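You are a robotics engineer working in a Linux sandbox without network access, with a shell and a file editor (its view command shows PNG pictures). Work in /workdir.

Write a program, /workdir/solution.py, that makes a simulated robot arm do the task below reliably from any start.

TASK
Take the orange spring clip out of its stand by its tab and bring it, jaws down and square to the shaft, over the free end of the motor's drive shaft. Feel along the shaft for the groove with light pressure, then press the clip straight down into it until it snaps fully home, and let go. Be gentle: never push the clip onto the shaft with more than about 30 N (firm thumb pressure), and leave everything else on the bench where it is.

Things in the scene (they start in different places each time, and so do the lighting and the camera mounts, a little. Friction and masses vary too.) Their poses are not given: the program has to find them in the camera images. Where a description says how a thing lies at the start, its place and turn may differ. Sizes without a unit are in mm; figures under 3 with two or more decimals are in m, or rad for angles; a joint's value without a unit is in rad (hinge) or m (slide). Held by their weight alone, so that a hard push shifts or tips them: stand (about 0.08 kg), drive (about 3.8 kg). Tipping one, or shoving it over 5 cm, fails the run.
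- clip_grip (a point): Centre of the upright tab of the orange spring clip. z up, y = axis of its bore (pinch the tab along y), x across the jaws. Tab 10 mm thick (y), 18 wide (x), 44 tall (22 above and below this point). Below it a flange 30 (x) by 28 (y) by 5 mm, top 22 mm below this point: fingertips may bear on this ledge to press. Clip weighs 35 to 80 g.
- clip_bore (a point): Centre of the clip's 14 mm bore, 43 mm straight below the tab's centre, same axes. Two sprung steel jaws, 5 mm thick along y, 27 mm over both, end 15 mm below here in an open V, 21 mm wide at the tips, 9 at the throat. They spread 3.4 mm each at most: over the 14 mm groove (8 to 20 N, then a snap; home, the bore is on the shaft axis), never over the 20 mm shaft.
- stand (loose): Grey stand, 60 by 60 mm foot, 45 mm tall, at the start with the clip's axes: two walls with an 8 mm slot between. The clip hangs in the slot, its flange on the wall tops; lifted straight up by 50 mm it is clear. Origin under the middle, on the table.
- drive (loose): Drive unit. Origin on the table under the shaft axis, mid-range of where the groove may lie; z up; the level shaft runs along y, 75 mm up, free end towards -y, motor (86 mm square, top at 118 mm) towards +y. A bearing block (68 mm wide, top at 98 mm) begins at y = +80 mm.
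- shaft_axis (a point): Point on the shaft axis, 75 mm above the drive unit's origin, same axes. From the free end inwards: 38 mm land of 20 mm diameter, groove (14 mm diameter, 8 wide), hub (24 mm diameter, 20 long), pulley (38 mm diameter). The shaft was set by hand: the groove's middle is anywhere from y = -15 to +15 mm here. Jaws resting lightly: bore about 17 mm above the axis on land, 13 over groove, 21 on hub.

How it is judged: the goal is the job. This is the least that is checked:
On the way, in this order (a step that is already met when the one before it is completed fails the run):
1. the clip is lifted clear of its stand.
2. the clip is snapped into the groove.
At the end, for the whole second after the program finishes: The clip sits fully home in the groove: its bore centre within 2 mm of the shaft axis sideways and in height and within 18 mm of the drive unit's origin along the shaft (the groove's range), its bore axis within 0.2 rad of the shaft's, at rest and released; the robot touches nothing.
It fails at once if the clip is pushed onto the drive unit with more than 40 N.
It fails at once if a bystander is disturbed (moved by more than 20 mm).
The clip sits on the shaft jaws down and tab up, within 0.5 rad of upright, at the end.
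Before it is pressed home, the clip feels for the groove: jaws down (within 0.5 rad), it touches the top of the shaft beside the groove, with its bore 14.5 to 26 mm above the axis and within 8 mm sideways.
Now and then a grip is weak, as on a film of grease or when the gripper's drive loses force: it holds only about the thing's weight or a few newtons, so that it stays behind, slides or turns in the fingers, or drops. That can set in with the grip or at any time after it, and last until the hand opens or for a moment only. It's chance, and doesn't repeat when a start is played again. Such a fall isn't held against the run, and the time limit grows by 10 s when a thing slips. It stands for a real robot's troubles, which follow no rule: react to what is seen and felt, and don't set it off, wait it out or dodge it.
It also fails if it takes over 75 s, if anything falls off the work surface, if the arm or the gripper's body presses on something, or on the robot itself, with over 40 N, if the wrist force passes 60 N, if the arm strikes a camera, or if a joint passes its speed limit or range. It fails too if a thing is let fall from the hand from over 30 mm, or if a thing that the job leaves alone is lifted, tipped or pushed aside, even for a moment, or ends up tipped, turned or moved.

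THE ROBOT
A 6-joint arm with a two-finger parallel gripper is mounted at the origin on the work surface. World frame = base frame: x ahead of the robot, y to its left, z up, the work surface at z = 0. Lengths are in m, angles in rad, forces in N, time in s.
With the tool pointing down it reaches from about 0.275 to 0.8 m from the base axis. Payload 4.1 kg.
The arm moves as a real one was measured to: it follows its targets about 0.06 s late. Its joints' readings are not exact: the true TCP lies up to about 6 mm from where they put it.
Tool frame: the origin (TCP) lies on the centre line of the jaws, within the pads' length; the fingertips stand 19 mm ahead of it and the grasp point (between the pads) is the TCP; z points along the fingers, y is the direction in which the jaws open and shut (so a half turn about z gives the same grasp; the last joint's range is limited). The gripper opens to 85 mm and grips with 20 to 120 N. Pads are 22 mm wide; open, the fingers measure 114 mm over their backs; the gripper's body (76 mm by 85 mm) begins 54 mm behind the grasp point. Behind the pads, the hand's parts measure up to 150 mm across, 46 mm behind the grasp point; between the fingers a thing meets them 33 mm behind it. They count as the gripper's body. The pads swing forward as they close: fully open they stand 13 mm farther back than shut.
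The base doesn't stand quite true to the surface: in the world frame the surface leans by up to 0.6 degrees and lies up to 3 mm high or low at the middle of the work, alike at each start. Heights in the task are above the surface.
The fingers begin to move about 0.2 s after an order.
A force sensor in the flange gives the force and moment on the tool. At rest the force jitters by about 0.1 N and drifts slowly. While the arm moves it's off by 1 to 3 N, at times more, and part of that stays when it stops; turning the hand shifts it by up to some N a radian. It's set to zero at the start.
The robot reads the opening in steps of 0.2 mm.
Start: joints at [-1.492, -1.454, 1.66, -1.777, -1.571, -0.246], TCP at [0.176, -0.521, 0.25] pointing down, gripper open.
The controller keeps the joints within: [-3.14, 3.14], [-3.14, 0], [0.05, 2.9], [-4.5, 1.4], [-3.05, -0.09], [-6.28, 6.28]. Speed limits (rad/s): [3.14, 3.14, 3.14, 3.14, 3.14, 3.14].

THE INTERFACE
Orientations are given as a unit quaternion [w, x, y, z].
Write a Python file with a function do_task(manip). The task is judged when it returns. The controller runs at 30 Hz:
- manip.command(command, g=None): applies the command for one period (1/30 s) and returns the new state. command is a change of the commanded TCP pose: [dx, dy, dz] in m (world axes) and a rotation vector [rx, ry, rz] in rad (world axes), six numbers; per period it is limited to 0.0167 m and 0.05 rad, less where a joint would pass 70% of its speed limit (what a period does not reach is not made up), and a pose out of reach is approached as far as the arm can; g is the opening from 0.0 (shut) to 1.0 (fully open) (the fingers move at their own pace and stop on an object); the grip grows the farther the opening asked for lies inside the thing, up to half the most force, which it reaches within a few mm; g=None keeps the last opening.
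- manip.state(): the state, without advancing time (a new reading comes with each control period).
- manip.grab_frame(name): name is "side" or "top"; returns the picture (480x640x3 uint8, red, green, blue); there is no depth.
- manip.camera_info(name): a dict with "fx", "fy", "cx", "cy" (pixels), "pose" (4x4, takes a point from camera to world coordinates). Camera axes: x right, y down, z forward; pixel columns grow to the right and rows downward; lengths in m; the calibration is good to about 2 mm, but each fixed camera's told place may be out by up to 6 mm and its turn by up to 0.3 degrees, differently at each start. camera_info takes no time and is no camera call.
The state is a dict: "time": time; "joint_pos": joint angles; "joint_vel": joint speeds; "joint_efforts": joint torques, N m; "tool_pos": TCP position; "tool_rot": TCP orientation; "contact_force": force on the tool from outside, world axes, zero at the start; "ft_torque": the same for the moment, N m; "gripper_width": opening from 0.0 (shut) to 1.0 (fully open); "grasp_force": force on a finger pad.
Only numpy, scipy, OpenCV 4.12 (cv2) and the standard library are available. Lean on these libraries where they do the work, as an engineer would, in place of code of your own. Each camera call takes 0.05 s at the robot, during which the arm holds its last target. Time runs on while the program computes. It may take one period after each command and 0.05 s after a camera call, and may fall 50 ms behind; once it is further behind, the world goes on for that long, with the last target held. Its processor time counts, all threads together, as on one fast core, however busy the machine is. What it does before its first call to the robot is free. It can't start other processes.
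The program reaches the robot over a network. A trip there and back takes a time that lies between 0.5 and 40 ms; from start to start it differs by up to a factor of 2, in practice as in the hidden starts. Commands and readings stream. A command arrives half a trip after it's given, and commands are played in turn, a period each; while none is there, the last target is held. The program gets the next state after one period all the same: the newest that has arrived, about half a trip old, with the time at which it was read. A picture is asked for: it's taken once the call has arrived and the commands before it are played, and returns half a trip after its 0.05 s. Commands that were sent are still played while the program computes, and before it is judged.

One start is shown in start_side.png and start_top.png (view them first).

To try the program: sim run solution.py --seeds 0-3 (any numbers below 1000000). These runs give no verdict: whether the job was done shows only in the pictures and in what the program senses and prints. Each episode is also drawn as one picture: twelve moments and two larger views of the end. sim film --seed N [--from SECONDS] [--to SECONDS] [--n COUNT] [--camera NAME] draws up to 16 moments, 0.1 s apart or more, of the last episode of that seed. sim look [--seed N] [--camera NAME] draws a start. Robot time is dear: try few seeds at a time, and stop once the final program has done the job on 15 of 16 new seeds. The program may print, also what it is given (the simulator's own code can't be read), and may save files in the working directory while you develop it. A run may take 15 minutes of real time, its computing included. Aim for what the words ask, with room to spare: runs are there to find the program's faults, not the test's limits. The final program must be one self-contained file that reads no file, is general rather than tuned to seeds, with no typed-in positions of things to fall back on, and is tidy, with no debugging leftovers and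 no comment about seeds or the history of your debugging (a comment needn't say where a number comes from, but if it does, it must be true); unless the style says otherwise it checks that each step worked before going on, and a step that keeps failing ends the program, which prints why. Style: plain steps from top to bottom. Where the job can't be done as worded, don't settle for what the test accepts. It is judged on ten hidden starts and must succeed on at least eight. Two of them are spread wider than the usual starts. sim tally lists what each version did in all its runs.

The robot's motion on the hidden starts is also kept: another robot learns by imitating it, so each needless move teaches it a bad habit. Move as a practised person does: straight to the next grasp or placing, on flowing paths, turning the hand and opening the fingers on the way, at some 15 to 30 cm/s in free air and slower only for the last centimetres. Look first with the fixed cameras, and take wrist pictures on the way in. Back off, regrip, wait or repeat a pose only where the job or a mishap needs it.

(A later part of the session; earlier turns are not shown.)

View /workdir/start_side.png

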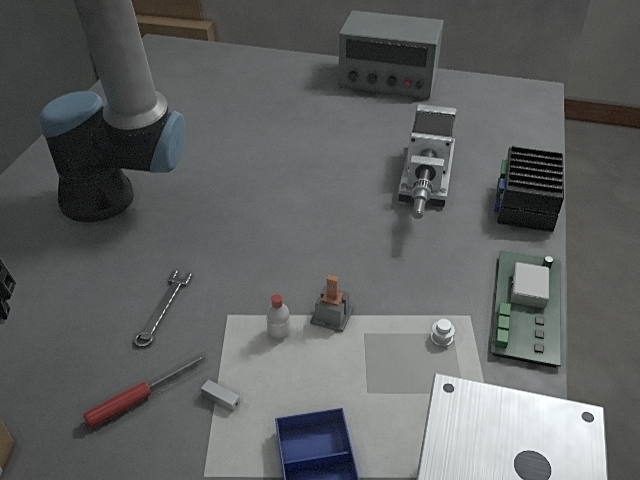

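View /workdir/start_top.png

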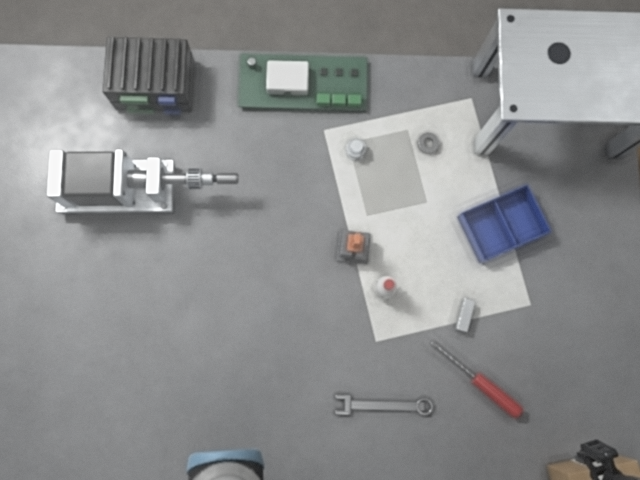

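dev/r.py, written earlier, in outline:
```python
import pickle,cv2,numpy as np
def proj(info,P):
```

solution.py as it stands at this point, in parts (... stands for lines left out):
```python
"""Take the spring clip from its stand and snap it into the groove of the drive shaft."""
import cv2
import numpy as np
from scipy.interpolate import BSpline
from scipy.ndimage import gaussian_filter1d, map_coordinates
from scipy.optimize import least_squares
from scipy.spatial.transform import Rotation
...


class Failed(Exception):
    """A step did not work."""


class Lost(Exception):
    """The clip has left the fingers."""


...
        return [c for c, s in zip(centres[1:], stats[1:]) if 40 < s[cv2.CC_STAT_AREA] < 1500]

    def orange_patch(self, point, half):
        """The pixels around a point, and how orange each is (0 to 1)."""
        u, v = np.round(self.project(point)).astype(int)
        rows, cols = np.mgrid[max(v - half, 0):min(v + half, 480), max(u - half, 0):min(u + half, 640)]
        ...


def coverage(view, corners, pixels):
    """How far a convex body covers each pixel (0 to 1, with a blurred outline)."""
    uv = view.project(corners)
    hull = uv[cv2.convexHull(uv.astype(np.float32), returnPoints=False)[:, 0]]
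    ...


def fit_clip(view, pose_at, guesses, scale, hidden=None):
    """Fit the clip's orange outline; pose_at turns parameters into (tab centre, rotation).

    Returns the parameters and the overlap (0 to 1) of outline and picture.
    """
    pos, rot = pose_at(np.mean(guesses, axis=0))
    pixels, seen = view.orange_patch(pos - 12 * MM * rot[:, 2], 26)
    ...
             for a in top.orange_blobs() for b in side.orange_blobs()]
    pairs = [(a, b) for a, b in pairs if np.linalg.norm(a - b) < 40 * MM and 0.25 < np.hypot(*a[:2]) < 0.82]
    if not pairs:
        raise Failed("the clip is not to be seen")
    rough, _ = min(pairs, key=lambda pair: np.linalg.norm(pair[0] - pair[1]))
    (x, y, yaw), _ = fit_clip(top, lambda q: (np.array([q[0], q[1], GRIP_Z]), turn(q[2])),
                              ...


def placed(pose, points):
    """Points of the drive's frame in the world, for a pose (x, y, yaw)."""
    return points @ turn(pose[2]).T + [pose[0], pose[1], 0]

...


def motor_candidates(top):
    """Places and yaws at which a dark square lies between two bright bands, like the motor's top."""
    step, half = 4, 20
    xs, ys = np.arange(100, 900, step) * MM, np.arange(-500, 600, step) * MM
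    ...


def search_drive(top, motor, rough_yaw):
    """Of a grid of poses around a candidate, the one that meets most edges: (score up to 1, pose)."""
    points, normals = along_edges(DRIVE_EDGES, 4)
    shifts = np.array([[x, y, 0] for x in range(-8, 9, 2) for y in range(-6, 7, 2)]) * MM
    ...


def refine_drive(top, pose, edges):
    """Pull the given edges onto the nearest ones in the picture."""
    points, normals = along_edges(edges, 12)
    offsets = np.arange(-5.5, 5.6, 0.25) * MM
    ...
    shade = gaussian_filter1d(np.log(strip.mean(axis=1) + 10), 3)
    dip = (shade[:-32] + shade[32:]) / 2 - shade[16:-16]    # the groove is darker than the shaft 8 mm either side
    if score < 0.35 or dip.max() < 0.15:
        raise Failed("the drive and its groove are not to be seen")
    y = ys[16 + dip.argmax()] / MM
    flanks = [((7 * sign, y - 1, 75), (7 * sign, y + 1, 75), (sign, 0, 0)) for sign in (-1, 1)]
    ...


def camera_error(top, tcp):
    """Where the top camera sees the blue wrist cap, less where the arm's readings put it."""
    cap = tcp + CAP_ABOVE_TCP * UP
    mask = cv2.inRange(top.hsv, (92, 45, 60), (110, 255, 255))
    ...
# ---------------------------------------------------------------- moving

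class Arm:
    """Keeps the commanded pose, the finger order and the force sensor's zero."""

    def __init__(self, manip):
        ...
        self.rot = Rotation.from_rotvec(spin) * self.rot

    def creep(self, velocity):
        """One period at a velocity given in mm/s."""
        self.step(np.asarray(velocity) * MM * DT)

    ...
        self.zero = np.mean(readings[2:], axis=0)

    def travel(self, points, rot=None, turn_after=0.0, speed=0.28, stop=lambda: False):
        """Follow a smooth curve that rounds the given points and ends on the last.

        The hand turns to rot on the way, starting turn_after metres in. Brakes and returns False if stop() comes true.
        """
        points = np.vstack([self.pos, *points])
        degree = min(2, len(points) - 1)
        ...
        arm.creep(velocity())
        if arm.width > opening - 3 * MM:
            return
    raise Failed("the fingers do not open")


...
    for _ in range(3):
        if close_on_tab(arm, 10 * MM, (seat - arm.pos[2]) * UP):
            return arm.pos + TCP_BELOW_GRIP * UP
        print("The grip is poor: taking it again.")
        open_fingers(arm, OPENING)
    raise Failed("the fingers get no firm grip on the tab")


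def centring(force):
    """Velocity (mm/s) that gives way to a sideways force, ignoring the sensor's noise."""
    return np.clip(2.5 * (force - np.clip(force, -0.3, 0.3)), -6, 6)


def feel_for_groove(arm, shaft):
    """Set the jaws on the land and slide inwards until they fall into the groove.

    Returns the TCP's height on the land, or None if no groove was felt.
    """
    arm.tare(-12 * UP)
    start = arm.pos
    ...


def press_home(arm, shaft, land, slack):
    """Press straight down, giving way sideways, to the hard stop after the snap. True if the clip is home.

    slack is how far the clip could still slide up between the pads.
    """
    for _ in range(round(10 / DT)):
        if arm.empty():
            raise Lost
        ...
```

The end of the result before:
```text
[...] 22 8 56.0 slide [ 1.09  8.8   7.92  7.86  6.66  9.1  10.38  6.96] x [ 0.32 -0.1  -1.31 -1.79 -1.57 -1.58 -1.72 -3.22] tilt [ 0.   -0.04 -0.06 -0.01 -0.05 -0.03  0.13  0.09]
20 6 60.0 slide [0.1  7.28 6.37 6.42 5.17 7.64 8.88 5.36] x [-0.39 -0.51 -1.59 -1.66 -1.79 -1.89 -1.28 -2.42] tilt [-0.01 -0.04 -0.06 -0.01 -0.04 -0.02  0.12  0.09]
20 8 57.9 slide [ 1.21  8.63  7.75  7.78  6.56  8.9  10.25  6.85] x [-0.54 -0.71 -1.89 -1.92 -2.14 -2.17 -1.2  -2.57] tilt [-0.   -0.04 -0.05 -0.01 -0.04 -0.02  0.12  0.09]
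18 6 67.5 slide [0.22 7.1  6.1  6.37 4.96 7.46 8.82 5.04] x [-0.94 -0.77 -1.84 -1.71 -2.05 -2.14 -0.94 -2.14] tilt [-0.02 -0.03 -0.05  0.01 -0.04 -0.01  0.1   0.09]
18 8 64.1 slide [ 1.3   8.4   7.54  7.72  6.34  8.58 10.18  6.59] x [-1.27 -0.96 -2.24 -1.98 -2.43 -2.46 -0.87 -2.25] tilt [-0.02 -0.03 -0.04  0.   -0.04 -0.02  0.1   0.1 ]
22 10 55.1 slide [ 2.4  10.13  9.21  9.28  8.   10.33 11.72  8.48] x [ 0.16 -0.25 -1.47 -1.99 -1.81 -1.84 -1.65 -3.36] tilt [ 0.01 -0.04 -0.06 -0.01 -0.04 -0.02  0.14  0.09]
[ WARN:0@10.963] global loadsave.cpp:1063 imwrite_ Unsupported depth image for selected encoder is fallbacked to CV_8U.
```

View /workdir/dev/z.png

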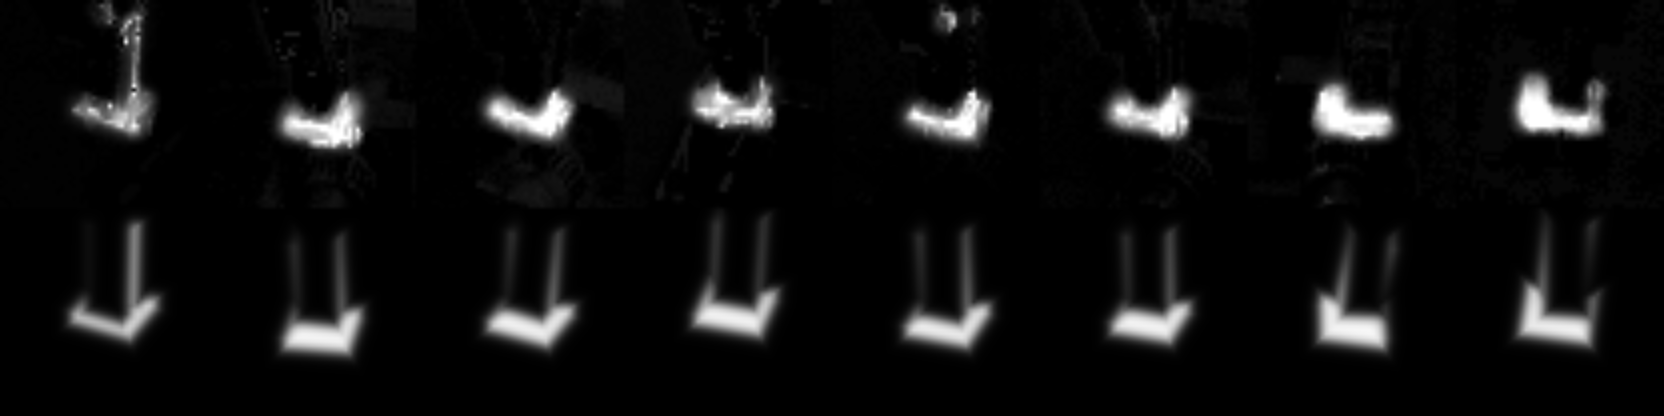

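```bash
cd /workdir; cat > solution.py <<'E'
"""Take the spring clip from its stand and snap it into the groove of the drive shaft.

The top camera gives the places of clip and groove; the blue wrist cap, seen by the same camera, ties them to
the arm's own readings. The rest is done by feel. The steps are in fit_the_clip, at the end.
"""
from dataclasses import dataclass

import cv2
import numpy as np
from scipy.interpolate import BSpline
from scipy.ndimage import gaussian_filter1d, map_coordinates
from scipy.optimize import least_squares
from scipy.spatial.transform import Rotation

MM = 1e-3
DT = 1 / 30
UP = np.array([0.0, 0.0, 1.0])

TAB_Z = 72 * MM             # tab centre above the bench while the clip is in its stand
AXIS_Z = 75 * MM            # shaft axis above the bench
TAB_ABOVE_BORE = 43 * MM
TAB_ABOVE_TCP = 3 * MM      # with the fingertips on the flange
CAP_ABOVE_TCP = 288 * MM    # blue wrist cap, on the tool axis
STROKE = 85 * MM
CLEARANCE = 14 * MM         # opening beyond the tab's thickness: passes the tab, but not the flange
PAST_SNAP = 14 * MM         # of the 17 mm that the clip goes down from the land

FEEL_FORCE = 3.0            # N, while sliding along the shaft
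SEAT_FORCE = 8.0            # N, against the stop at home
MOST_FORCE = 22.0           # N, more than the stiffest snap needs
ACCELERATION = 0.7          # m/s^2
TURN_RATE = 0.8             # rad/s
TRIES = 3


class Failed(Exception):
    """A step did not work."""


class Lost(Exception):
    """The clip has left the fingers."""


def about(axis, angle):
    return Rotation.from_euler(axis, angle).as_matrix()


def rotvec(rot):
    return Rotation.from_matrix(rot).as_rotvec()


def box(size, centre):
    signs = np.array([[x, y, z] for x in (-1, 1) for y in (-1, 1) for z in (-1, 1)])
    return (signs * size / 2 + centre) * MM


HALF_TURN = about("z", np.pi)
DOWN = about("x", np.pi)                        # tool axes against the axes of an upright clip
TAB = box((18, 10, 44), (0, 0, 0))              # the clip's parts, from the tab's centre
FLANGE = box((30, 28, 5), (0, 0, -24.5))
JAWS = box((27, 5, 31), (0, 0, -42.5))
FINGERS = box((24, 26, 70), (0, 0, -16))        # shut on the tab, in the tool frame


# ---------------------------------------------------------------- pictures

class View:
    """A fresh picture; error is how far this camera is known to misplace things against the arm's readings."""

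    def __init__(self, manip, name, error=0.0):
        self.rgb, info = manip.grab_frame(name), manip.camera_info(name)
        self.grey = cv2.cvtColor(self.rgb, cv2.COLOR_RGB2GRAY).astype(np.float32)
        self.hsv = cv2.cvtColor(self.rgb, cv2.COLOR_RGB2HSV)
        self.rot, self.eye = info["pose"][:3, :3], info["pose"][:3, 3] - error
        self.focal = np.array([info["fx"], info["fy"]])
        self.centre = np.array([info["cx"], info["cy"]])

    def project(self, points):
        q = (points - self.eye) @ self.rot
        return q[..., :2] / q[..., 2:] * self.focal + self.centre

    def at_height(self, pixels, z):
        rays = np.insert((pixels - self.centre) / self.focal, 2, 1.0, axis=-1) @ self.rot.T
        return self.eye + rays * (z - self.eye[2]) / rays[..., 2:]

    def sample(self, points):
        uv = self.project(points)
        return map_coordinates(self.grey, [uv[..., 1], uv[..., 0]], order=1, mode="nearest")

    def blobs(self, low, high, z):
        """Places of the small patches within an HSV range, taken to be at height z."""
        _, _, stats, centres = cv2.connectedComponentsWithStats(cv2.inRange(self.hsv, low, high))
        return [self.at_height(c, z) for c, s in zip(centres, stats) if 25 < s[cv2.CC_STAT_AREA] < 1500]

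    def orange_patch(self, point, half=26):
        """The pixels around a point, and how orange each is (0 to 1)."""
        u, v = np.round(self.project(point)).astype(int)
        rows, cols = np.mgrid[max(v - half, 0):min(v + half, 480), max(u - half, 0):min(u + half, 640)]
        r, g, b = self.rgb[rows, cols].reshape(-1, 3).T.astype(float)
        tint = (r - b) / (r + g + b + 30)
        low = np.median(tint)
        high = max(np.median(tint[tint >= (low + tint.max()) / 2]), low + 0.1)
        return np.c_[cols.ravel(), rows.ravel()], np.clip((tint - low) / (high - low), 0, 1)

    def coverage(self, corners, pixels):
        """How far a convex body covers each pixel (0 to 1, with a blurred outline)."""
        uv = self.project(corners)
        hull = uv[cv2.convexHull(uv.astype(np.float32), returnPoints=False)[:, 0]]
        edge = np.roll(hull, -1, axis=0) - hull
        normal = edge[:, ::-1] * (1, -1) / np.linalg.norm(edge, axis=1, keepdims=True)
        outside = (pixels @ normal.T - (hull * normal).sum(axis=1)).max(axis=1)
        return 0.5 - 0.5 * np.tanh(outside / 1.7)


def find_cap_error(top, tcp, otherwise):
    """Where the top camera sees the blue wrist cap, less where the arm's readings put it."""
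    cap = tcp + CAP_ABOVE_TCP * UP
    mask = cv2.inRange(top.hsv, (92, 45, 60), (110, 255, 255))
    for outline in cv2.findContours(mask, cv2.RETR_EXTERNAL, cv2.CHAIN_APPROX_NONE)[0]:
        pixels = outline[:, 0]
        pixels = pixels[np.all((pixels > 0) & (pixels < (639, 479)), axis=1)]
        rim = (top.at_height(pixels, cap[2]) - cap)[:, :2] / MM
        if len(rim) < 70 or np.linalg.norm(rim, axis=1).max() > 70:
            continue
        circle = least_squares(lambda q: np.linalg.norm(rim - q[:2], axis=1) - q[2], (0, 0, 38), loss="soft_l1")
        if 30 < circle.x[2] < 46 and np.median(abs(circle.fun)) < 1.5:
            return np.r_[circle.x[:2], 0] * MM
    print("The wrist cap is not in view: going on without this correction.")
    return otherwise


# ---------------------------------------------------------------- finding the clip

def spot_clip(top, side, z):
    """Rough place of the orange patch on which both cameras agree, at about height z."""
    orange = (6, 70, 50), (16, 255, 255)
    pairs = [(np.linalg.norm(a - b), tuple(a)) for a in top.blobs(*orange, z) for b in side.blobs(*orange, z)
             if 0.25 < np.hypot(*a[:2]) < 0.82]
    if not pairs or min(pairs)[0] > 40 * MM:
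        raise Failed("the clip is not to be seen")
    return np.array(min(pairs)[1])


def fit_clip(views, pose_at, guesses, scale, hidden=None):
    """Fit the clip's orange outline; pose_at turns parameters into (tab centre, rotation).

    Returns the parameters, and the overlap (0 to 1) of outline and pictures outside the hidden box.
    """
    middle = np.mean([pos - 12 * MM * rot[:, 2] for pos, rot in map(pose_at, guesses)], axis=0)
    pixels, seen = zip(*[view.orange_patch(middle) for view in views])
    seen = np.concatenate(seen)

    def covered(*parts):
        return np.concatenate([np.max([view.coverage(part, uv) for part in parts], axis=0)
                               for view, uv in zip(views, pixels)])

    visible = 1.0 if hidden is None else 1 - covered(hidden)

    def misfit(q):
        pos, rot = pose_at(q)
        return visible * (covered(TAB @ rot.T + pos, FLANGE @ rot.T + pos) - seen)

    guess, scale = np.array(min(guesses, key=lambda q: np.sum(misfit(q) ** 2))), np.array(scale)
    fit = least_squares(lambda d: misfit(guess + scale * d), np.zeros(len(guess)), ftol=3e-4, max_nfev=20)
    seen = visible * seen
    drawn = seen + fit.fun
    return guess + scale * fit.x, 2 * (drawn @ seen) / (drawn @ drawn + seen @ seen + 1e-6)


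def find_clip_in_stand(top, side):
    """Tab centre and rotation of the clip, as the top camera sees them."""
    rough = spot_clip(top, side, TAB_Z - 12 * MM)
    (x, y, yaw), overlap = fit_clip([top], lambda q: (np.array([q[0], q[1], TAB_Z]), about("z", q[2])),
                                    [(*rough[:2], yaw) for yaw in np.arange(-0.7, 0.71, 0.2)], (MM, MM, 0.05))
    if overlap < 0.75:
        raise Failed("the orange patch does not look like the clip in its stand")

    # The stand's square edges give a second opinion on the yaw.
    u, v = np.meshgrid(*[np.arange(-38, 39) * MM] * 2)
    plan = np.log(top.sample(np.dstack([u, v, 0 * u]) @ about("z", yaw).T + [x, y, 45 * MM]) + 10)
    slope = cv2.Scharr(plan, -1, 1, 0) + 1j * cv2.Scharr(plan, -1, 0, 1)
    skew = np.angle(np.sum((np.hypot(u, v) < 37 * MM) * abs(slope) ** 1.5 * np.exp(4j * np.angle(slope)))) / 4
    return np.array([x, y, TAB_Z]), about("z", yaw + 0.6 * skew)


def clip_offset(view, pos, rot):
    """How far, across the line of sight, the clip is seen from the given pose, and how well it matches."""
    across, grid = view.rot[:, :2], np.arange(-12, 13, 8) * MM
    q, overlap = fit_clip([view], lambda q: (pos + across @ q, rot), [(u, v) for u in grid for v in grid], MM)
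    return across @ q, overlap


def find_clip_in_hand(side, arm, pos, rot):
    """Pose of the held clip: the given one, unless it has plainly slid or turned between the pads."""
    def pose_at(q):
        return pos + rot @ [q[0], 0, -q[1]], rot @ about("y", q[2])

    guesses = [(-20 * MM * tilt, slide * MM, tilt) for slide in range(0, 36, 7) for tilt in (-0.35, 0, 0.35)]
    q, overlap = fit_clip([side], pose_at, guesses, (MM, MM, 0.05), FINGERS @ arm.rot.T + arm.tcp)
    if overlap < 0.6 or (q[1] < 8 * MM and abs(q[2]) < 0.15):
        return pos, rot
    print(f"The clip has slid by {q[1] / MM:.0f} mm and turned by {q[2]:.2f} rad in the fingers.")
    return pose_at(q)


def find_clip_lying(top, side, bench_z):
    """Pose of the clip lying on the bench, and the size of its tab across the way it lies."""
    rough, fits = spot_clip(top, side, bench_z + 14 * MM), []
    for roll, thickness in ((0, 10 * MM), (np.pi / 2, 18 * MM)):
        def pose_at(q, roll=roll):
            rot = Rotation.from_euler("ZYZ", [q[2], np.pi / 2 - q[3], roll]).as_matrix()
            lowest = (np.vstack([TAB, FLANGE, JAWS]) @ rot[2]).min()
            return np.r_[q[:2] + 8 * MM * rot[:2, 2], bench_z - lowest], rot

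        guesses = [(*rough[:2], heading, rise) for heading in np.arange(12) * np.pi / 6 for rise in (-0.15, 0.15)]
        q, overlap = fit_clip([top, side], pose_at, guesses, (MM, MM, 0.05, 0.05))
        fits.append((overlap, *pose_at(q), thickness))
        print("DBG lying", q, overlap)
    overlap, pos, rot, thickness = max(fits, key=lambda fit: fit[0])
    if overlap < 0.75:
        raise Failed("the fallen clip does not lie flat on the bench")
    return pos, rot, thickness


# ---------------------------------------------------------------- finding the groove

# Edges on top of the drive, in its own frame (mm): two ends, and the direction to the brighter side.
DRIVE_EDGES = [
    ((-34, 152, 118), (34, 152, 118), (0, -1, 0)),      # dark motor body
    ((-34, 243, 118), (34, 243, 118), (0, 1, 0)),
    ((41.5, 160, 117), (41.5, 234, 117), (1, 0, 0)),
    ((-41.5, 160, 117), (-41.5, 234, 117), (-1, 0, 0)),
    ((-34, 139, 118), (34, 139, 118), (0, 1, 0)),       # motor's front plate
    ((42.5, 143, 118), (42.5, 149, 118), (-1, 0, 0)),
    ((-42.5, 143, 118), (-42.5, 149, 118), (1, 0, 0)),
    ((-28, 79, 98), (28, 79, 98), (0, 1, 0)),           # bearing block
    ((-28, 100, 98), (28, 100, 98), (0, -1, 0)),
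    ((33.5, 83, 98), (33.5, 97, 98), (-1, 0, 0)),
    ((-33.5, 83, 98), (-33.5, 97, 98), (1, 0, 0)),
]
MOTOR = np.array([0, 197, 0]) * MM                      # middle of the motor body


def placed(pose, points):
    """Points of the drive's frame in the world, for a pose (x, y, yaw)."""
    return points @ about("z", pose[2]).T + [pose[0], pose[1], 0]


def along_edges(edges, count):
    points = np.vstack([np.linspace(a, b, count) for a, b, _ in edges]) * MM
    return points, np.repeat([normal for _, _, normal in edges], count, axis=0)


def motor_candidates(top):
    """Places and yaws at which a dark square lies between two bright bands, like the motor's top."""
    step, half = 4, 20
    xs, ys = np.arange(100, 900, step) * MM, np.arange(-500, 600, step) * MM
    plan = np.log(top.sample(np.dstack(np.broadcast_arrays(xs, ys[:, None], 118 * MM))) + 10)
    u, v = np.meshgrid(*[np.arange(-half, half + 1) * step] * 2)
    yaws, scores = np.arange(-1.0, 1.01, 0.1), []
    for yaw in yaws:
        x, y = np.cos(yaw) * u + np.sin(yaw) * v, np.cos(yaw) * v - np.sin(yaw) * u + MOTOR[1] / MM
        pattern = ((abs(x) < 42) & (y > 139) & (y < 266)) * np.where((y > 152) & (y < 243), -1, 1)
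        pattern = cv2.GaussianBlur(np.float32(pattern), (0, 0), 0.8)
        scores.append(cv2.matchTemplate(plan, pattern, cv2.TM_CCOEFF_NORMED))
    best, which = np.max(scores, axis=0), np.argmax(scores, axis=0)
    for _ in range(12):
        i, j = cv2.minMaxLoc(best)[3]
        cv2.circle(best, (i, j), 8, -1, cv2.FILLED)
        yield np.array([xs[i + half], ys[j + half], 0]), yaws[which[j, i]]


def search_drive(top, motor, rough_yaw):
    """Of a grid of poses around a candidate, the one that meets most edges: (score up to 1, pose)."""
    points, normals = along_edges(DRIVE_EDGES, 4)
    shifts = np.array([[x, y, 0] for x in range(-8, 9, 2) for y in range(-6, 7, 2)]) * MM
    results = []
    for yaw in rough_yaw + np.arange(-0.15, 0.16, 0.025):
        rot = about("z", yaw)
        origins = motor + (shifts - MOTOR) @ rot.T
        bright, dark = (top.sample(origins[:, None] + (points + side * MM * normals) @ rot.T) for side in (2, -2))
        scores = np.tanh(4 * np.log((bright + 10) / (dark + 10))).mean(axis=1)
        results.append((scores.max(), (*origins[scores.argmax(), :2], yaw)))
    return max(results)


def refine_drive(top, pose, edges):
    """Pull the given edges onto the nearest ones in the picture."""
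    points, normals = along_edges(edges, 12)
    offsets = np.arange(-5.5, 5.6, 0.25) * MM
    for _ in range(3):
        profiles = top.sample(placed(pose, points[:, None] + offsets[:, None] * normals[:, None]))
        slopes = gaussian_filter1d(profiles, 4, axis=1, order=1)[:, 8:-8]
        found = placed(pose, points + offsets[8:-8][slopes.argmax(axis=1), None] * normals)
        across = normals @ about("z", pose[2]).T * np.clip(slopes.max(axis=1, keepdims=True) / 1.5, 0, 1)
        pose = least_squares(lambda q: ((placed(q, points) - found) * across).sum(axis=1) / MM,
                             pose, loss="soft_l1", ftol=1e-3).x
    return pose


def find_groove(top):
    """Middle of the groove and the shaft's axes, as the top camera sees them."""
    score, pose = max(search_drive(top, motor, yaw) for motor, yaw in motor_candidates(top))
    pose = refine_drive(top, pose, DRIVE_EDGES)
    xs, ys = np.arange(-6, 6.1, 0.5) * MM, np.arange(-30, 30.1, 0.5) * MM
    strip = top.sample(placed(pose, np.dstack(np.broadcast_arrays(xs, ys[:, None], AXIS_Z + 4 * MM))))
    shade = gaussian_filter1d(np.log(strip.mean(axis=1) + 10), 3)
    dip = (shade[:-32] + shade[32:]) / 2 - shade[16:-16]    # the groove is darker than the shaft 8 mm either side
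    if score < 0.45 or dip.max() < 0.15:
        raise Failed("the drive and its groove are not to be seen")
    y = ys[16 + dip.argmax()] / MM
    flanks = [((7 * sign, y - 1, 75), (7 * sign, y + 1, 75), (sign, 0, 0)) for sign in (-1, 1)]
    pose = refine_drive(top, pose, DRIVE_EDGES + flanks)
    return placed(pose, np.array([0, y * MM, AXIS_Z])), about("z", pose[2])


# ---------------------------------------------------------------- the arm

class Arm:
    """Keeps the commanded pose, the finger order and the force sensor's zero."""

    def __init__(self, manip):
        self.manip = manip
        self.state = manip.state()
        self.pos = self.tcp
        self.rot = Rotation.from_quat(np.roll(self.state["tool_rot"], -1)).as_matrix()
        self.start = self.pos, self.rot
        self.opening = STROKE
        self.zero = np.zeros(3)

    @property
    def tcp(self):
        return np.array(self.state["tool_pos"])

    @property
    def force(self):
        return self.state["contact_force"] - self.zero

    @property
    def width(self):
        return self.state["gripper_width"] * STROKE

    def empty(self):
        return self.width < 6 * MM

    def step(self, shift=np.zeros(3), spin=np.zeros(3)):
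        self.state = self.manip.command(np.r_[shift, spin], self.opening / STROKE)
        self.pos = self.pos + shift
        self.rot = Rotation.from_rotvec(spin).as_matrix() @ self.rot

    def creep(self, velocity):
        """One period at a velocity given in mm/s."""
        self.step(velocity * MM * DT)

    def tare(self, velocity):
        """Zero the force while creeping, once the last move has died down."""
        readings = []
        for _ in range(5):
            self.creep(velocity)
            readings.append(self.state["contact_force"])
        self.zero = np.mean(readings[2:], axis=0)

    def look(self, name, error=0.0):
        """A picture with the arm at its target."""
        for _ in range(6):
            if np.linalg.norm(self.tcp - self.pos) > 0.5 * MM:
                self.step()
        return View(self.manip, name, error)

    def travel(self, points, rot=None, turn_after=0.0, speed=0.28, stop=lambda: False):
        """Follow a smooth curve that rounds the given points and ends on the last.

        The hand turns to rot on the way, from turn_after metres in. Brakes and returns False if stop() comes true.
        """
        points = np.vstack([self.pos, *points])
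        degree = min(2, len(points) - 1)
        knots = np.r_[[0] * degree, np.linspace(0, 1, len(points) - degree + 1), [1] * degree]
        curve = BSpline(knots, points, degree)(np.linspace(0, 1, 120))
        chords = np.diff(curve, axis=0)
        lengths = np.linalg.norm(chords, axis=1) + 1e-9
        along = np.r_[0, np.cumsum(lengths)]
        spin = np.zeros(3) if rot is None else rotvec(rot @ self.rot.T)

        # The fastest pace that the bends, the turning and the acceleration allow, then smoothed in time.
        bend = np.linalg.norm(np.diff(chords / lengths[:, None], axis=0), axis=1) / lengths[1:]
        speed = min(speed, TURN_RATE * (along[-1] - turn_after) / (np.linalg.norm(spin) + 1e-9))
        limit = np.r_[0, np.minimum(speed ** 2, ACCELERATION / (bend + 1e-9)), 0]
        pace = np.sqrt((limit + 2 * ACCELERATION * abs(along - along[:, None])).min(axis=1))
        times = np.r_[0, np.cumsum(2 * lengths / (pace[1:] + pace[:-1]))]
        advance = np.diff(np.interp(np.arange(0, times[-1] + DT, DT), times, along))
        done = np.cumsum(np.convolve(advance, np.ones(5) / 5))
        turned = np.clip((done - turn_after) / (along[-1] - turn_after), 0, 1)
        turned = (turned + turned ** 2 * (3 - 2 * turned)) / 2

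        for s, share in zip(done, np.diff(turned, prepend=0)):
            shift = np.array([np.interp(s, along, c) for c in curve.T]) - self.pos
            self.step(shift, spin * share)
            if stop():
                for fade in (0.8, 0.6, 0.4, 0.2):
                    self.step(shift * fade, spin * share * fade)
                return False
        if np.linalg.norm(self.tcp - self.pos) > 15 * MM:
            raise Failed("the arm does not reach its target")
        return True

    def lower(self, points, rot=None):
        """Travel down towards a touch. Backs off and returns False if something is met early."""
        before = self.force[2]
        if self.travel(points, rot, speed=0.12, stop=lambda: self.force[2] > before + 7):
            return True
        self.travel([self.pos + 20 * MM * UP])
        return False


class Hold:
    """How the clip sits in the hand, given its present pose."""

    def __init__(self, arm, pos, rot, from_stand):
        self.pos, self.rot = arm.rot.T @ (pos - arm.pos), arm.rot.T @ rot
        self.width = arm.width
        self.from_stand = from_stand

    def clip_pose(self, arm):
        return arm.tcp + arm.rot @ self.pos, arm.rot @ self.rot

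    def hand_pose(self, pos, rot):
        """TCP position and rotation that put the clip at the given pose."""
        hand = rot @ self.rot.T
        return pos - hand @ self.pos, hand


@dataclass
class Scene:
    """What is known of the bench, in the arm's own readings."""
    clip: np.ndarray            # tab centre and axes of the clip in its stand
    stand: np.ndarray
    groove: np.ndarray          # middle of the groove and axes of the shaft
    shaft: np.ndarray
    top_error: np.ndarray
    side_error: np.ndarray


# ---------------------------------------------------------------- taking the clip

def open_fingers(arm, opening, velocity=lambda: np.zeros(3)):
    arm.opening = opening
    for _ in range(30):
        arm.creep(velocity())
        if arm.width > opening - 3 * MM:
            return
    raise Failed("the fingers do not open")


def touch_and_pinch(arm, expected, thickness, gap):
    """Bring the fingertips down beside the tab until they touch, and pinch it a gap above that."""
    if not arm.lower([expected + 40 * MM * UP, expected + 8 * MM * UP]):
        raise Failed("the fingers met something on the way down to the tab")
    arm.tare(-10 * UP)
    while arm.force[2] < 2:
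        if arm.pos[2] < expected[2] - 12 * MM:
            raise Failed("the fingertips found nothing beside the tab")
        arm.creep(-10 * UP)
    height = arm.tcp[2] + gap
    for _ in range(TRIES):
        arm.opening = 0.0
        for period in range(24):
            arm.step(0.5 * (height - arm.pos[2]) * UP)
            if period > 5 and arm.state["grasp_force"] > 40:
                break
        arm.step()
        if arm.state["grasp_force"] > 30 and abs(arm.width - thickness) < 3 * MM:
            return
        print("The grip is poor: taking it again.")
        open_fingers(arm, thickness + CLEARANCE)
    raise Failed("the fingers get no firm grip on the tab")


def take_from_stand(arm, clip):
    """From above: pinch the tab with the fingertips at the flange."""
    touch_and_pinch(arm, clip - TAB_ABOVE_TCP * UP, 10 * MM, gap=1 * MM)
    return Hold(arm, arm.pos + TAB_ABOVE_TCP * UP, arm.rot @ DOWN, from_stand=True)


def hand_is_clear(tcp, hand, scene, top):
    """Whether the hand, coming down to this pose, misses the drive, the stand and anything with a red cap."""
    bench_z = scene.groove[2] - AXIS_Z
    obstacles = [(scene.groove + y * MM * scene.shaft[:, 1], 12 if y < 20 else 50, 87 if y < 20 else 118)
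                 for y in (-35, -15, 5, *range(65, 280, 30))]                       # place, radius, height (mm)
    obstacles += [(scene.clip, 40, 45)]
    for hues in ((0, 4), (172, 180)):
        obstacles += [(cap, 22, 80) for cap in top.blobs((hues[0], 90, 50), (hues[1], 255, 255), bench_z + 75 * MM)]
    corners = np.vstack([box((22, 50, 30), (0, 0, 4)), box((36, 100, 30), (0, 0, -35)),
                         box((76, 85, 30), (0, 0, -69)), box((76, 85, 30), (0, 0, -115))]).reshape(4, 8, 3)
    for part in corners @ hand.T + tcp:
        footprint = cv2.convexHull(np.float32(part[:, :2] / MM))
        for place, radius, height in obstacles:
            distance = -cv2.pointPolygonTest(footprint, tuple(place[:2] / MM), True)
            if distance < radius + 3 and part[:, 2].min() < bench_z + height * MM:
                return False
    return True


def take_from_bench(arm, scene):
    """Pinch the tab of the lying clip, with the hand leaning over the tab's end as far as there is room."""
    arm.travel([arm.pos + 50 * MM * UP, arm.start[0]], arm.start[1])    # out of the top camera's way
    top, side = arm.look("top", scene.top_error), arm.look("side", scene.side_error)
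    bench_z = scene.groove[2] - AXIS_Z
    pos, rot, thickness = find_clip_lying(top, side, bench_z)
    heading = np.arctan2(rot[1, 2], rot[0, 2])
    for lean in (0.6, 0.4, 0.2):
        hand = about("z", heading) @ about("y", lean) @ DOWN
        tcp = np.r_[(pos + 6 * MM * rot[:, 2])[:2], bench_z + (18 * np.cos(lean) + 11 * np.sin(lean)) * MM]
        if hand_is_clear(tcp, hand, scene, top):
            break
    else:
        raise Failed("the fallen clip lies too close to other things")
    hand = min((hand, hand @ HALF_TURN), key=lambda r: np.linalg.norm(rotvec(r @ arm.rot.T)))
    arm.opening = thickness + CLEARANCE + 4 * MM
    arm.travel([tcp + 220 * MM * UP, tcp + 130 * MM * UP], hand)
    touch_and_pinch(arm, tcp, thickness, gap=2 * MM)
    return Hold(arm, pos, rot, from_stand=False)


def take_again(arm, scene):
    """Find the clip that the fingers have lost, and take it from where it is."""
    open_fingers(arm, 10 * MM + CLEARANCE)
    offset, overlap = clip_offset(arm.look("side", scene.side_error), scene.clip, scene.stand)
    if overlap < 0.75 or np.linalg.norm(offset) > 6 * MM:
        print("The clip has fallen: picking it up.")
        return take_from_bench(arm, scene)
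    print("The clip has stayed in its stand: taking it again.")
    clip = scene.clip + scene.stand[:, 0] * (offset @ scene.stand[:, 0])
    arm.travel([clip + 75 * MM * UP, clip + 55 * MM * UP], scene.stand @ DOWN)
    return take_from_stand(arm, clip)


# ---------------------------------------------------------------- fitting the clip

def over_land(scene, back, height):
    """Tab centre when the bore is this far before the groove and above the shaft's axis."""
    return scene.groove + scene.shaft @ [0, -back, height + TAB_ABOVE_BORE]


def carry_to_shaft(arm, hold, scene):
    """Lift the clip straight up and bring it upright over the land. Returns the clip's axes there."""
    hover = over_land(scene, 14 * MM, 62 * MM)

    def awkwardness(rot):
        """The clip fits either way round: keep the wrist off the motor and in easy reach, and turn little."""
        tcp, hand = hold.hand_pose(hover, rot)
        wrist = tcp - 0.26 * hand[:, 2]
        return (3 * (wrist - tcp) @ scene.shaft[:, 1] + abs(np.hypot(*wrist[:2]) - 0.55)
                + 0.01 * np.linalg.norm(rotvec(hand @ arm.rot.T)))

    upright = min((scene.shaft, scene.shaft @ HALF_TURN), key=awkwardness)
    tcp, hand = hold.hand_pose(hover, upright)
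    high = np.r_[arm.pos[:2], tcp[2] + 10 * MM]
    straight = high[2] - arm.pos[2] - 40 * MM
    if not arm.travel([high - 70 * MM * UP, high, tcp + 20 * MM * UP, tcp], hand, straight, stop=arm.empty):
        raise Lost
    return upright


def centring(force):
    """Velocity (mm/s) that gives way to a sideways force, ignoring the sensor's noise."""
    return np.clip(2.5 * (force - np.clip(force, -0.3, 0.3)), -6, 6)


def feel_for_groove(arm, shaft):
    """Set the jaws on the land and slide inwards until they fall into the groove.

    Returns the TCP's height on the land, or None if no groove was felt.
    """
    arm.tare(-12 * UP)
    start, land = arm.pos, None
    for _ in range(round(9 / DT)):
        if arm.empty():
            raise Lost
        fx, fy, fz = shaft.T @ arm.force
        _, slid, sunk = shaft.T @ (arm.pos - start) * (1, 1, -1)
        if slid > 32 * MM or sunk > 50 * MM or np.linalg.norm(arm.force) > 20:
            break
        if fz > 1.2:
            land, vx = arm.tcp[2], centring(fx)
            velocity = [vx, np.clip(12 + 2 * fy, -3, 8), min(fz - FEEL_FORCE, 6) - 0.8 * abs(vx)]
        elif land is None:
            velocity = [0, 0, -12]
        elif slid > 2 * MM and land - arm.tcp[2] > 2 * MM:
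            return land
        else:
            velocity = [centring(fx), 0.3 * centring(fy), -7]
        arm.creep(shaft @ velocity)
    return None


def press_home(arm, shaft, land, lowest):
    """Press straight down, giving way sideways, to the hard stop after the snap. True if the clip is home.

    lowest is the TCP's height with the clip home and pushed up against the fingertips. Well above it, a clip
    sliding between the pads could feign the depth, so there only the snap and a firm stop count.
    """
    peak, snapped = 0.0, False
    for _ in range(round(10 / DT)):
        if arm.empty():
            raise Lost
        fx, fy, fz = shaft.T @ arm.force
        peak = max(peak, fz)
        snapped = snapped or (peak > 3 and fz < peak - 2.5)
        deep = land - arm.tcp[2] > PAST_SNAP
        if deep and fz > SEAT_FORCE and arm.tcp[2] < lowest + 5 * MM:
            return True
        if fz > MOST_FORCE or arm.tcp[2] < lowest - 10 * MM:
            return deep and snapped and fz > MOST_FORCE
        speed = np.interp(fz, (5, 12), (6 if deep else 10, 3))
        arm.creep(shaft @ [0.4 * centring(fx), 0.3 * centring(fy), -speed])
    return False


def seat_clip(arm, hold, scene):
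    """Carry the clip to the shaft, feel for the groove and press it home. Returns the tab's centre."""
    upright = carry_to_shaft(arm, hold, scene)
    if hold.from_stand:
        # The camera and the arm disagree a little differently here than at the stand.
        error = find_cap_error(arm.look("top"), arm.tcp, scene.top_error)
        print("DBG cap2", (error - scene.top_error) / MM, arm.tcp, arm.state["time"])
        scene.groove, scene.top_error = scene.groove + scene.top_error - error, error
    lowest = hold.hand_pose(over_land(scene, 0, 0), upright)[0][2]

    for back in (14 * MM, 24 * MM, 19 * MM):
        if hold.from_stand:
            side = arm.look("side", scene.side_error)
            hold = Hold(arm, *find_clip_in_hand(side, arm, *hold.clip_pose(arm)), from_stand=True)
        if arm.empty():
            raise Lost
        tcp, hand = hold.hand_pose(over_land(scene, back, 30 * MM), upright)
        arm.lower([tcp], hand)
        land = feel_for_groove(arm, scene.shaft)
        print("DBG land", land and (land - lowest) / MM, scene.shaft.T @ (arm.tcp - tcp) / MM - [0, back / MM, 0], arm.state["time"])
        if land is not None and press_home(arm, scene.shaft, land, lowest):
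            print("DBG home depth", (land - arm.tcp[2]) / MM, (arm.tcp[2] - lowest) / MM, arm.state["time"])
            return np.r_[hold.clip_pose(arm)[0][:2], scene.groove[2] + TAB_ABOVE_BORE]
        print("The clip did not go into the groove: lifting it to feel again.")
        arm.travel([arm.pos + 35 * MM * UP], speed=0.06)
    raise Failed("the clip does not go into the groove")


def fit_the_clip(manip):
    # 1. Find the clip and the groove.
    top, side = View(manip, "top"), View(manip, "side")
    clip, stand = find_clip_in_stand(top, side)
    groove, shaft = find_groove(top)
    clip_from_side = clip + clip_offset(side, clip, stand)[0]

    # 2. Go above the clip. There the wrist cap shows how the top camera and the arm disagree.
    arm = Arm(manip)
    arm.opening = 10 * MM + CLEARANCE
    arm.travel([clip + 120 * MM * UP, clip + 55 * MM * UP], stand @ DOWN)
    top_error = find_cap_error(arm.look("top"), arm.tcp, np.zeros(3))

    # 3. Take the clip. The height of its flange, felt on the way, corrects that of the shaft.
    hold = take_from_stand(arm, clip - top_error)
    clip, _ = hold.clip_pose(arm)
    groove = groove - top_error + (clip[2] - TAB_Z) * UP
    scene = Scene(clip, stand, groove, shaft, top_error, side_error=clip_from_side - clip)
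    print("DBG clip", clip, "groove", groove, top_error / MM, scene.side_error / MM, arm.state["time"])

    # 4. Carry it over, feel for the groove and press it home; take it again if it slips out.
    for losses in range(1, TRIES + 1):
        try:
            seated = seat_clip(arm, hold, scene)
            break
        except Lost:
            if losses == TRIES:
                raise Failed("the clip keeps slipping out of the fingers") from None
        hold = take_again(arm, scene)

    # 5. Ease off, let go and draw back.
    open_fingers(arm, hold.width + CLEARANCE, lambda: np.clip(0.5 * (arm.force[2] - 3), 0, 6) * UP)
    arm.travel([arm.pos - 65 * MM * arm.rot[:, 2]])

    # 6. See that the clip has stayed, upright.
    offset, overlap = clip_offset(arm.look("side", scene.side_error), seated, shaft)
    print("DBG final", offset / MM, overlap)
    if overlap < 0.7 or np.linalg.norm(offset) > 10 * MM:
        raise Failed("the released clip is not seen upright in the groove")
    print("The clip is home.")


def do_task(manip):
    try:
        fit_the_clip(manip)
    except Failed as why:
        print(f"Stopped: {why}.")
E
cat > dev/t1.py <<'E'
import sys,time; sys.path.insert(0,'dev'); sys.path.insert(0,'.')
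from r import D
from solution import *
np.set_printoptions(precision=3,suppress=True,linewidth=200)
class M:
    def __init__(s,d): s.d=d
    def grab_frame(s,n): return s.d[n][0]
    def camera_info(s,n): return s.d[n+'_info']
for k,d in enumerate(D):
    top,side=View(M(d),'top'),View(M(d),'side')
    t=time.process_time(); c,R=find_clip_in_stand(top,side); g,S=find_groove(top); o=clip_offset(side,c,R)
    print(k,c,rotvec(R)[2:],g,rotvec(S)[2:],o[0]*1e3,round(o[1],2),round(time.process_time()-t,2),[b[:2] for h in((0,4),(172,180)) for b in top.blobs((h[0],90,50),(h[1],255,255),.075)])
E
OPENBLAS_NUM_THREADS=1 python3 dev/t1.py | sed 's/array//g'
```

```text
0 [ 0.493 -0.141  0.072] [0.034] [0.533 0.037 0.075] [-0.292] [-5.453 -2.226 -0.946] 0.95 1.25 [([ 0.687, -0.237]), ([ 0.244, -0.457])]
1 [ 0.623 -0.22   0.072] [0.031] [0.579 0.195 0.075] [0.277] [ 6.07  -8.066 -9.853] 0.96 0.28 [([ 0.444, -0.183]), ([ 0.283, -0.439])]
2 [ 0.657 -0.212  0.072] [-0.203] [0.519 0.124 0.075] [-0.236] [-0.798 -0.754 -0.555] 0.93 0.28 [([ 0.514, -0.281]), ([ 0.307, -0.467])]
3 [ 0.425 -0.193  0.072] [0.257] [0.443 0.113 0.075] [0.051] [ 3.653  0.145 -0.761] 0.91 0.48 [([ 0.619, -0.245]), ([ 0.331, -0.488])]
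4 [ 0.507 -0.224  0.072] [0.373] [0.637 0.111 0.075] [-0.253] [ 2.203 -1.494 -2.224] 0.98 0.25 [([ 0.635, -0.22 ]), ([ 0.302, -0.455])]
5 [ 0.542 -0.296  0.072] [-0.441] [0.63  0.082 0.075] [-0.126] [ 1.705 -2.085 -2.622] 0.83 0.26 [([ 0.674, -0.232]), ([ 0.233, -0.422])]
6 [ 0.561 -0.212  0.072] [0.184] [0.432 0.064 0.075] [-0.073] [4.859 2.497 1.296] 0.96 0.31 [([ 0.486, -0.247]), ([ 0.319, -0.447])]
7 [ 0.518 -0.178  0.072] [0.275] [0.508 0.186 0.075] [-0.158] [-1.051  0.668  0.957] 0.95 0.29 [([ 0.454, -0.301]), ([ 0.238, -0.382]), ([ 0.239, -0.372]), ([ 0.23 , -0.399])]
8 [ 0.524 -0.166  0.072] [-0.367] [0.647 0.138 0.075] [0.175] [-1.299 -3.065 -2.808] 0.99 0.31 [([ 0.647, -0.248]), ([ 0.286, -0.47 ])]
9 [ 0.555 -0.128  0.072] [-0.457] [ 0.53  -0.005  0.075] [0.167] [-9.425 -2.615 -0.196] 0.97 0.32 [([ 0.508, -0.204]), ([ 0.29 , -0.475])]
10 [ 0.373 -0.288  0.072] [-0.09] [0.632 0.101 0.075] [-0.216] [0.002 4.384 4.426] 0.98 0.34 [([ 0.687, -0.192]), ([ 0.257, -0.43 ])]
11 [ 0.415 -0.188  0.072] [0.435] [0.502 0.158 0.075] [-0.282] [5.539 1.771 0.246] 0.98 0.31 [([ 0.627, -0.29 ]), ([ 0.302, -0.44 ])]
12 [ 0.566 -0.253  0.072] [0.395] [0.485 0.023 0.075] [-0.195] [-4.312 -1.732 -0.799] 0.99 0.31 [([ 0.431, -0.25 ]), ([ 0.312, -0.446])]
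13 [ 0.555 -0.276  0.072] [0.427] [0.704 0.141 0.075] [-0.134] [-8.504 -2.009 -0.02 ] 0.92 0.28 [([ 0.668, -0.243]), ([ 0.324, -0.422])]
14 [ 0.56  -0.138  0.072] [-0.022] [ 0.509 -0.039  0.075] [0.22] [ 0.402 -5.845 -6.203] 0.94 0.3 [([ 0.512, -0.231]), ([ 0.277, -0.428])]
15 [ 0.39  -0.334  0.072] [-0.014] [0.562 0.063 0.075] [-0.268] [-1.    -0.82  -0.616] 0.99 0.29 [([ 0.286, -0.433])]
16 [ 0.612 -0.314  0.072] [-0.457] [ 0.469 -0.038  0.075] [-0.092] [ 5.595 -0.772 -2.484] 0.98 0.17 [([ 0.467, -0.239]), ([ 0.291, -0.464])]
17 [ 0.561 -0.222  0.072] [0.196] [0.616 0.041 0.075] [-0.075] [ 4.223 -4.883 -6.195] 0.91 0.21 [([ 0.466, -0.285]), ([ 0.269, -0.491])]
18 [ 0.551 -0.277  0.072] [-0.008] [ 0.586 -0.008  0.075] [-0.248] [-0.547  1.273  1.407] 0.91 0.22 [([ 0.452, -0.249]), ([ 0.304, -0.454])]
19 [ 0.564 -0.303  0.072] [-0.212] [0.461 0.157 0.075] [-0.261] [-1.813 -5.839 -5.784] 0.98 0.27 [([ 0.466, -0.178]), ([ 0.238, -0.396])]
20 [ 0.577 -0.225  0.072] [0.145] [ 0.603 -0.05   0.075] [0.018] [ 2.421 -1.791 -2.568] 0.95 0.28 [([ 0.307, -0.492]), ([ 0.316, -0.464]), ([ 0.315, -0.497])]
21 [ 0.534 -0.301  0.072] [0.466] [0.511 0.166 0.075] [-0.247] [-7.348 -6.858 -5.27 ] 0.94 0.27 [([ 0.676, -0.229]), ([ 0.326, -0.446])]
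22 [ 0.621 -0.333  0.072] [-0.43] [0.55  0.058 0.075] [0.094] [0.815 1.302 1.208] 0.98 0.27 [([ 0.472, -0.202]), ([ 0.297, -0.42 ]), ([ 0.296, -0.405])]
23 [ 0.637 -0.193  0.072] [0.176] [ 0.613 -0.035  0.075] [-0.232] [-5.048 -1.603 -0.308] 0.99 0.27 [([ 0.485, -0.291]), ([ 0.299, -0.446])]
```

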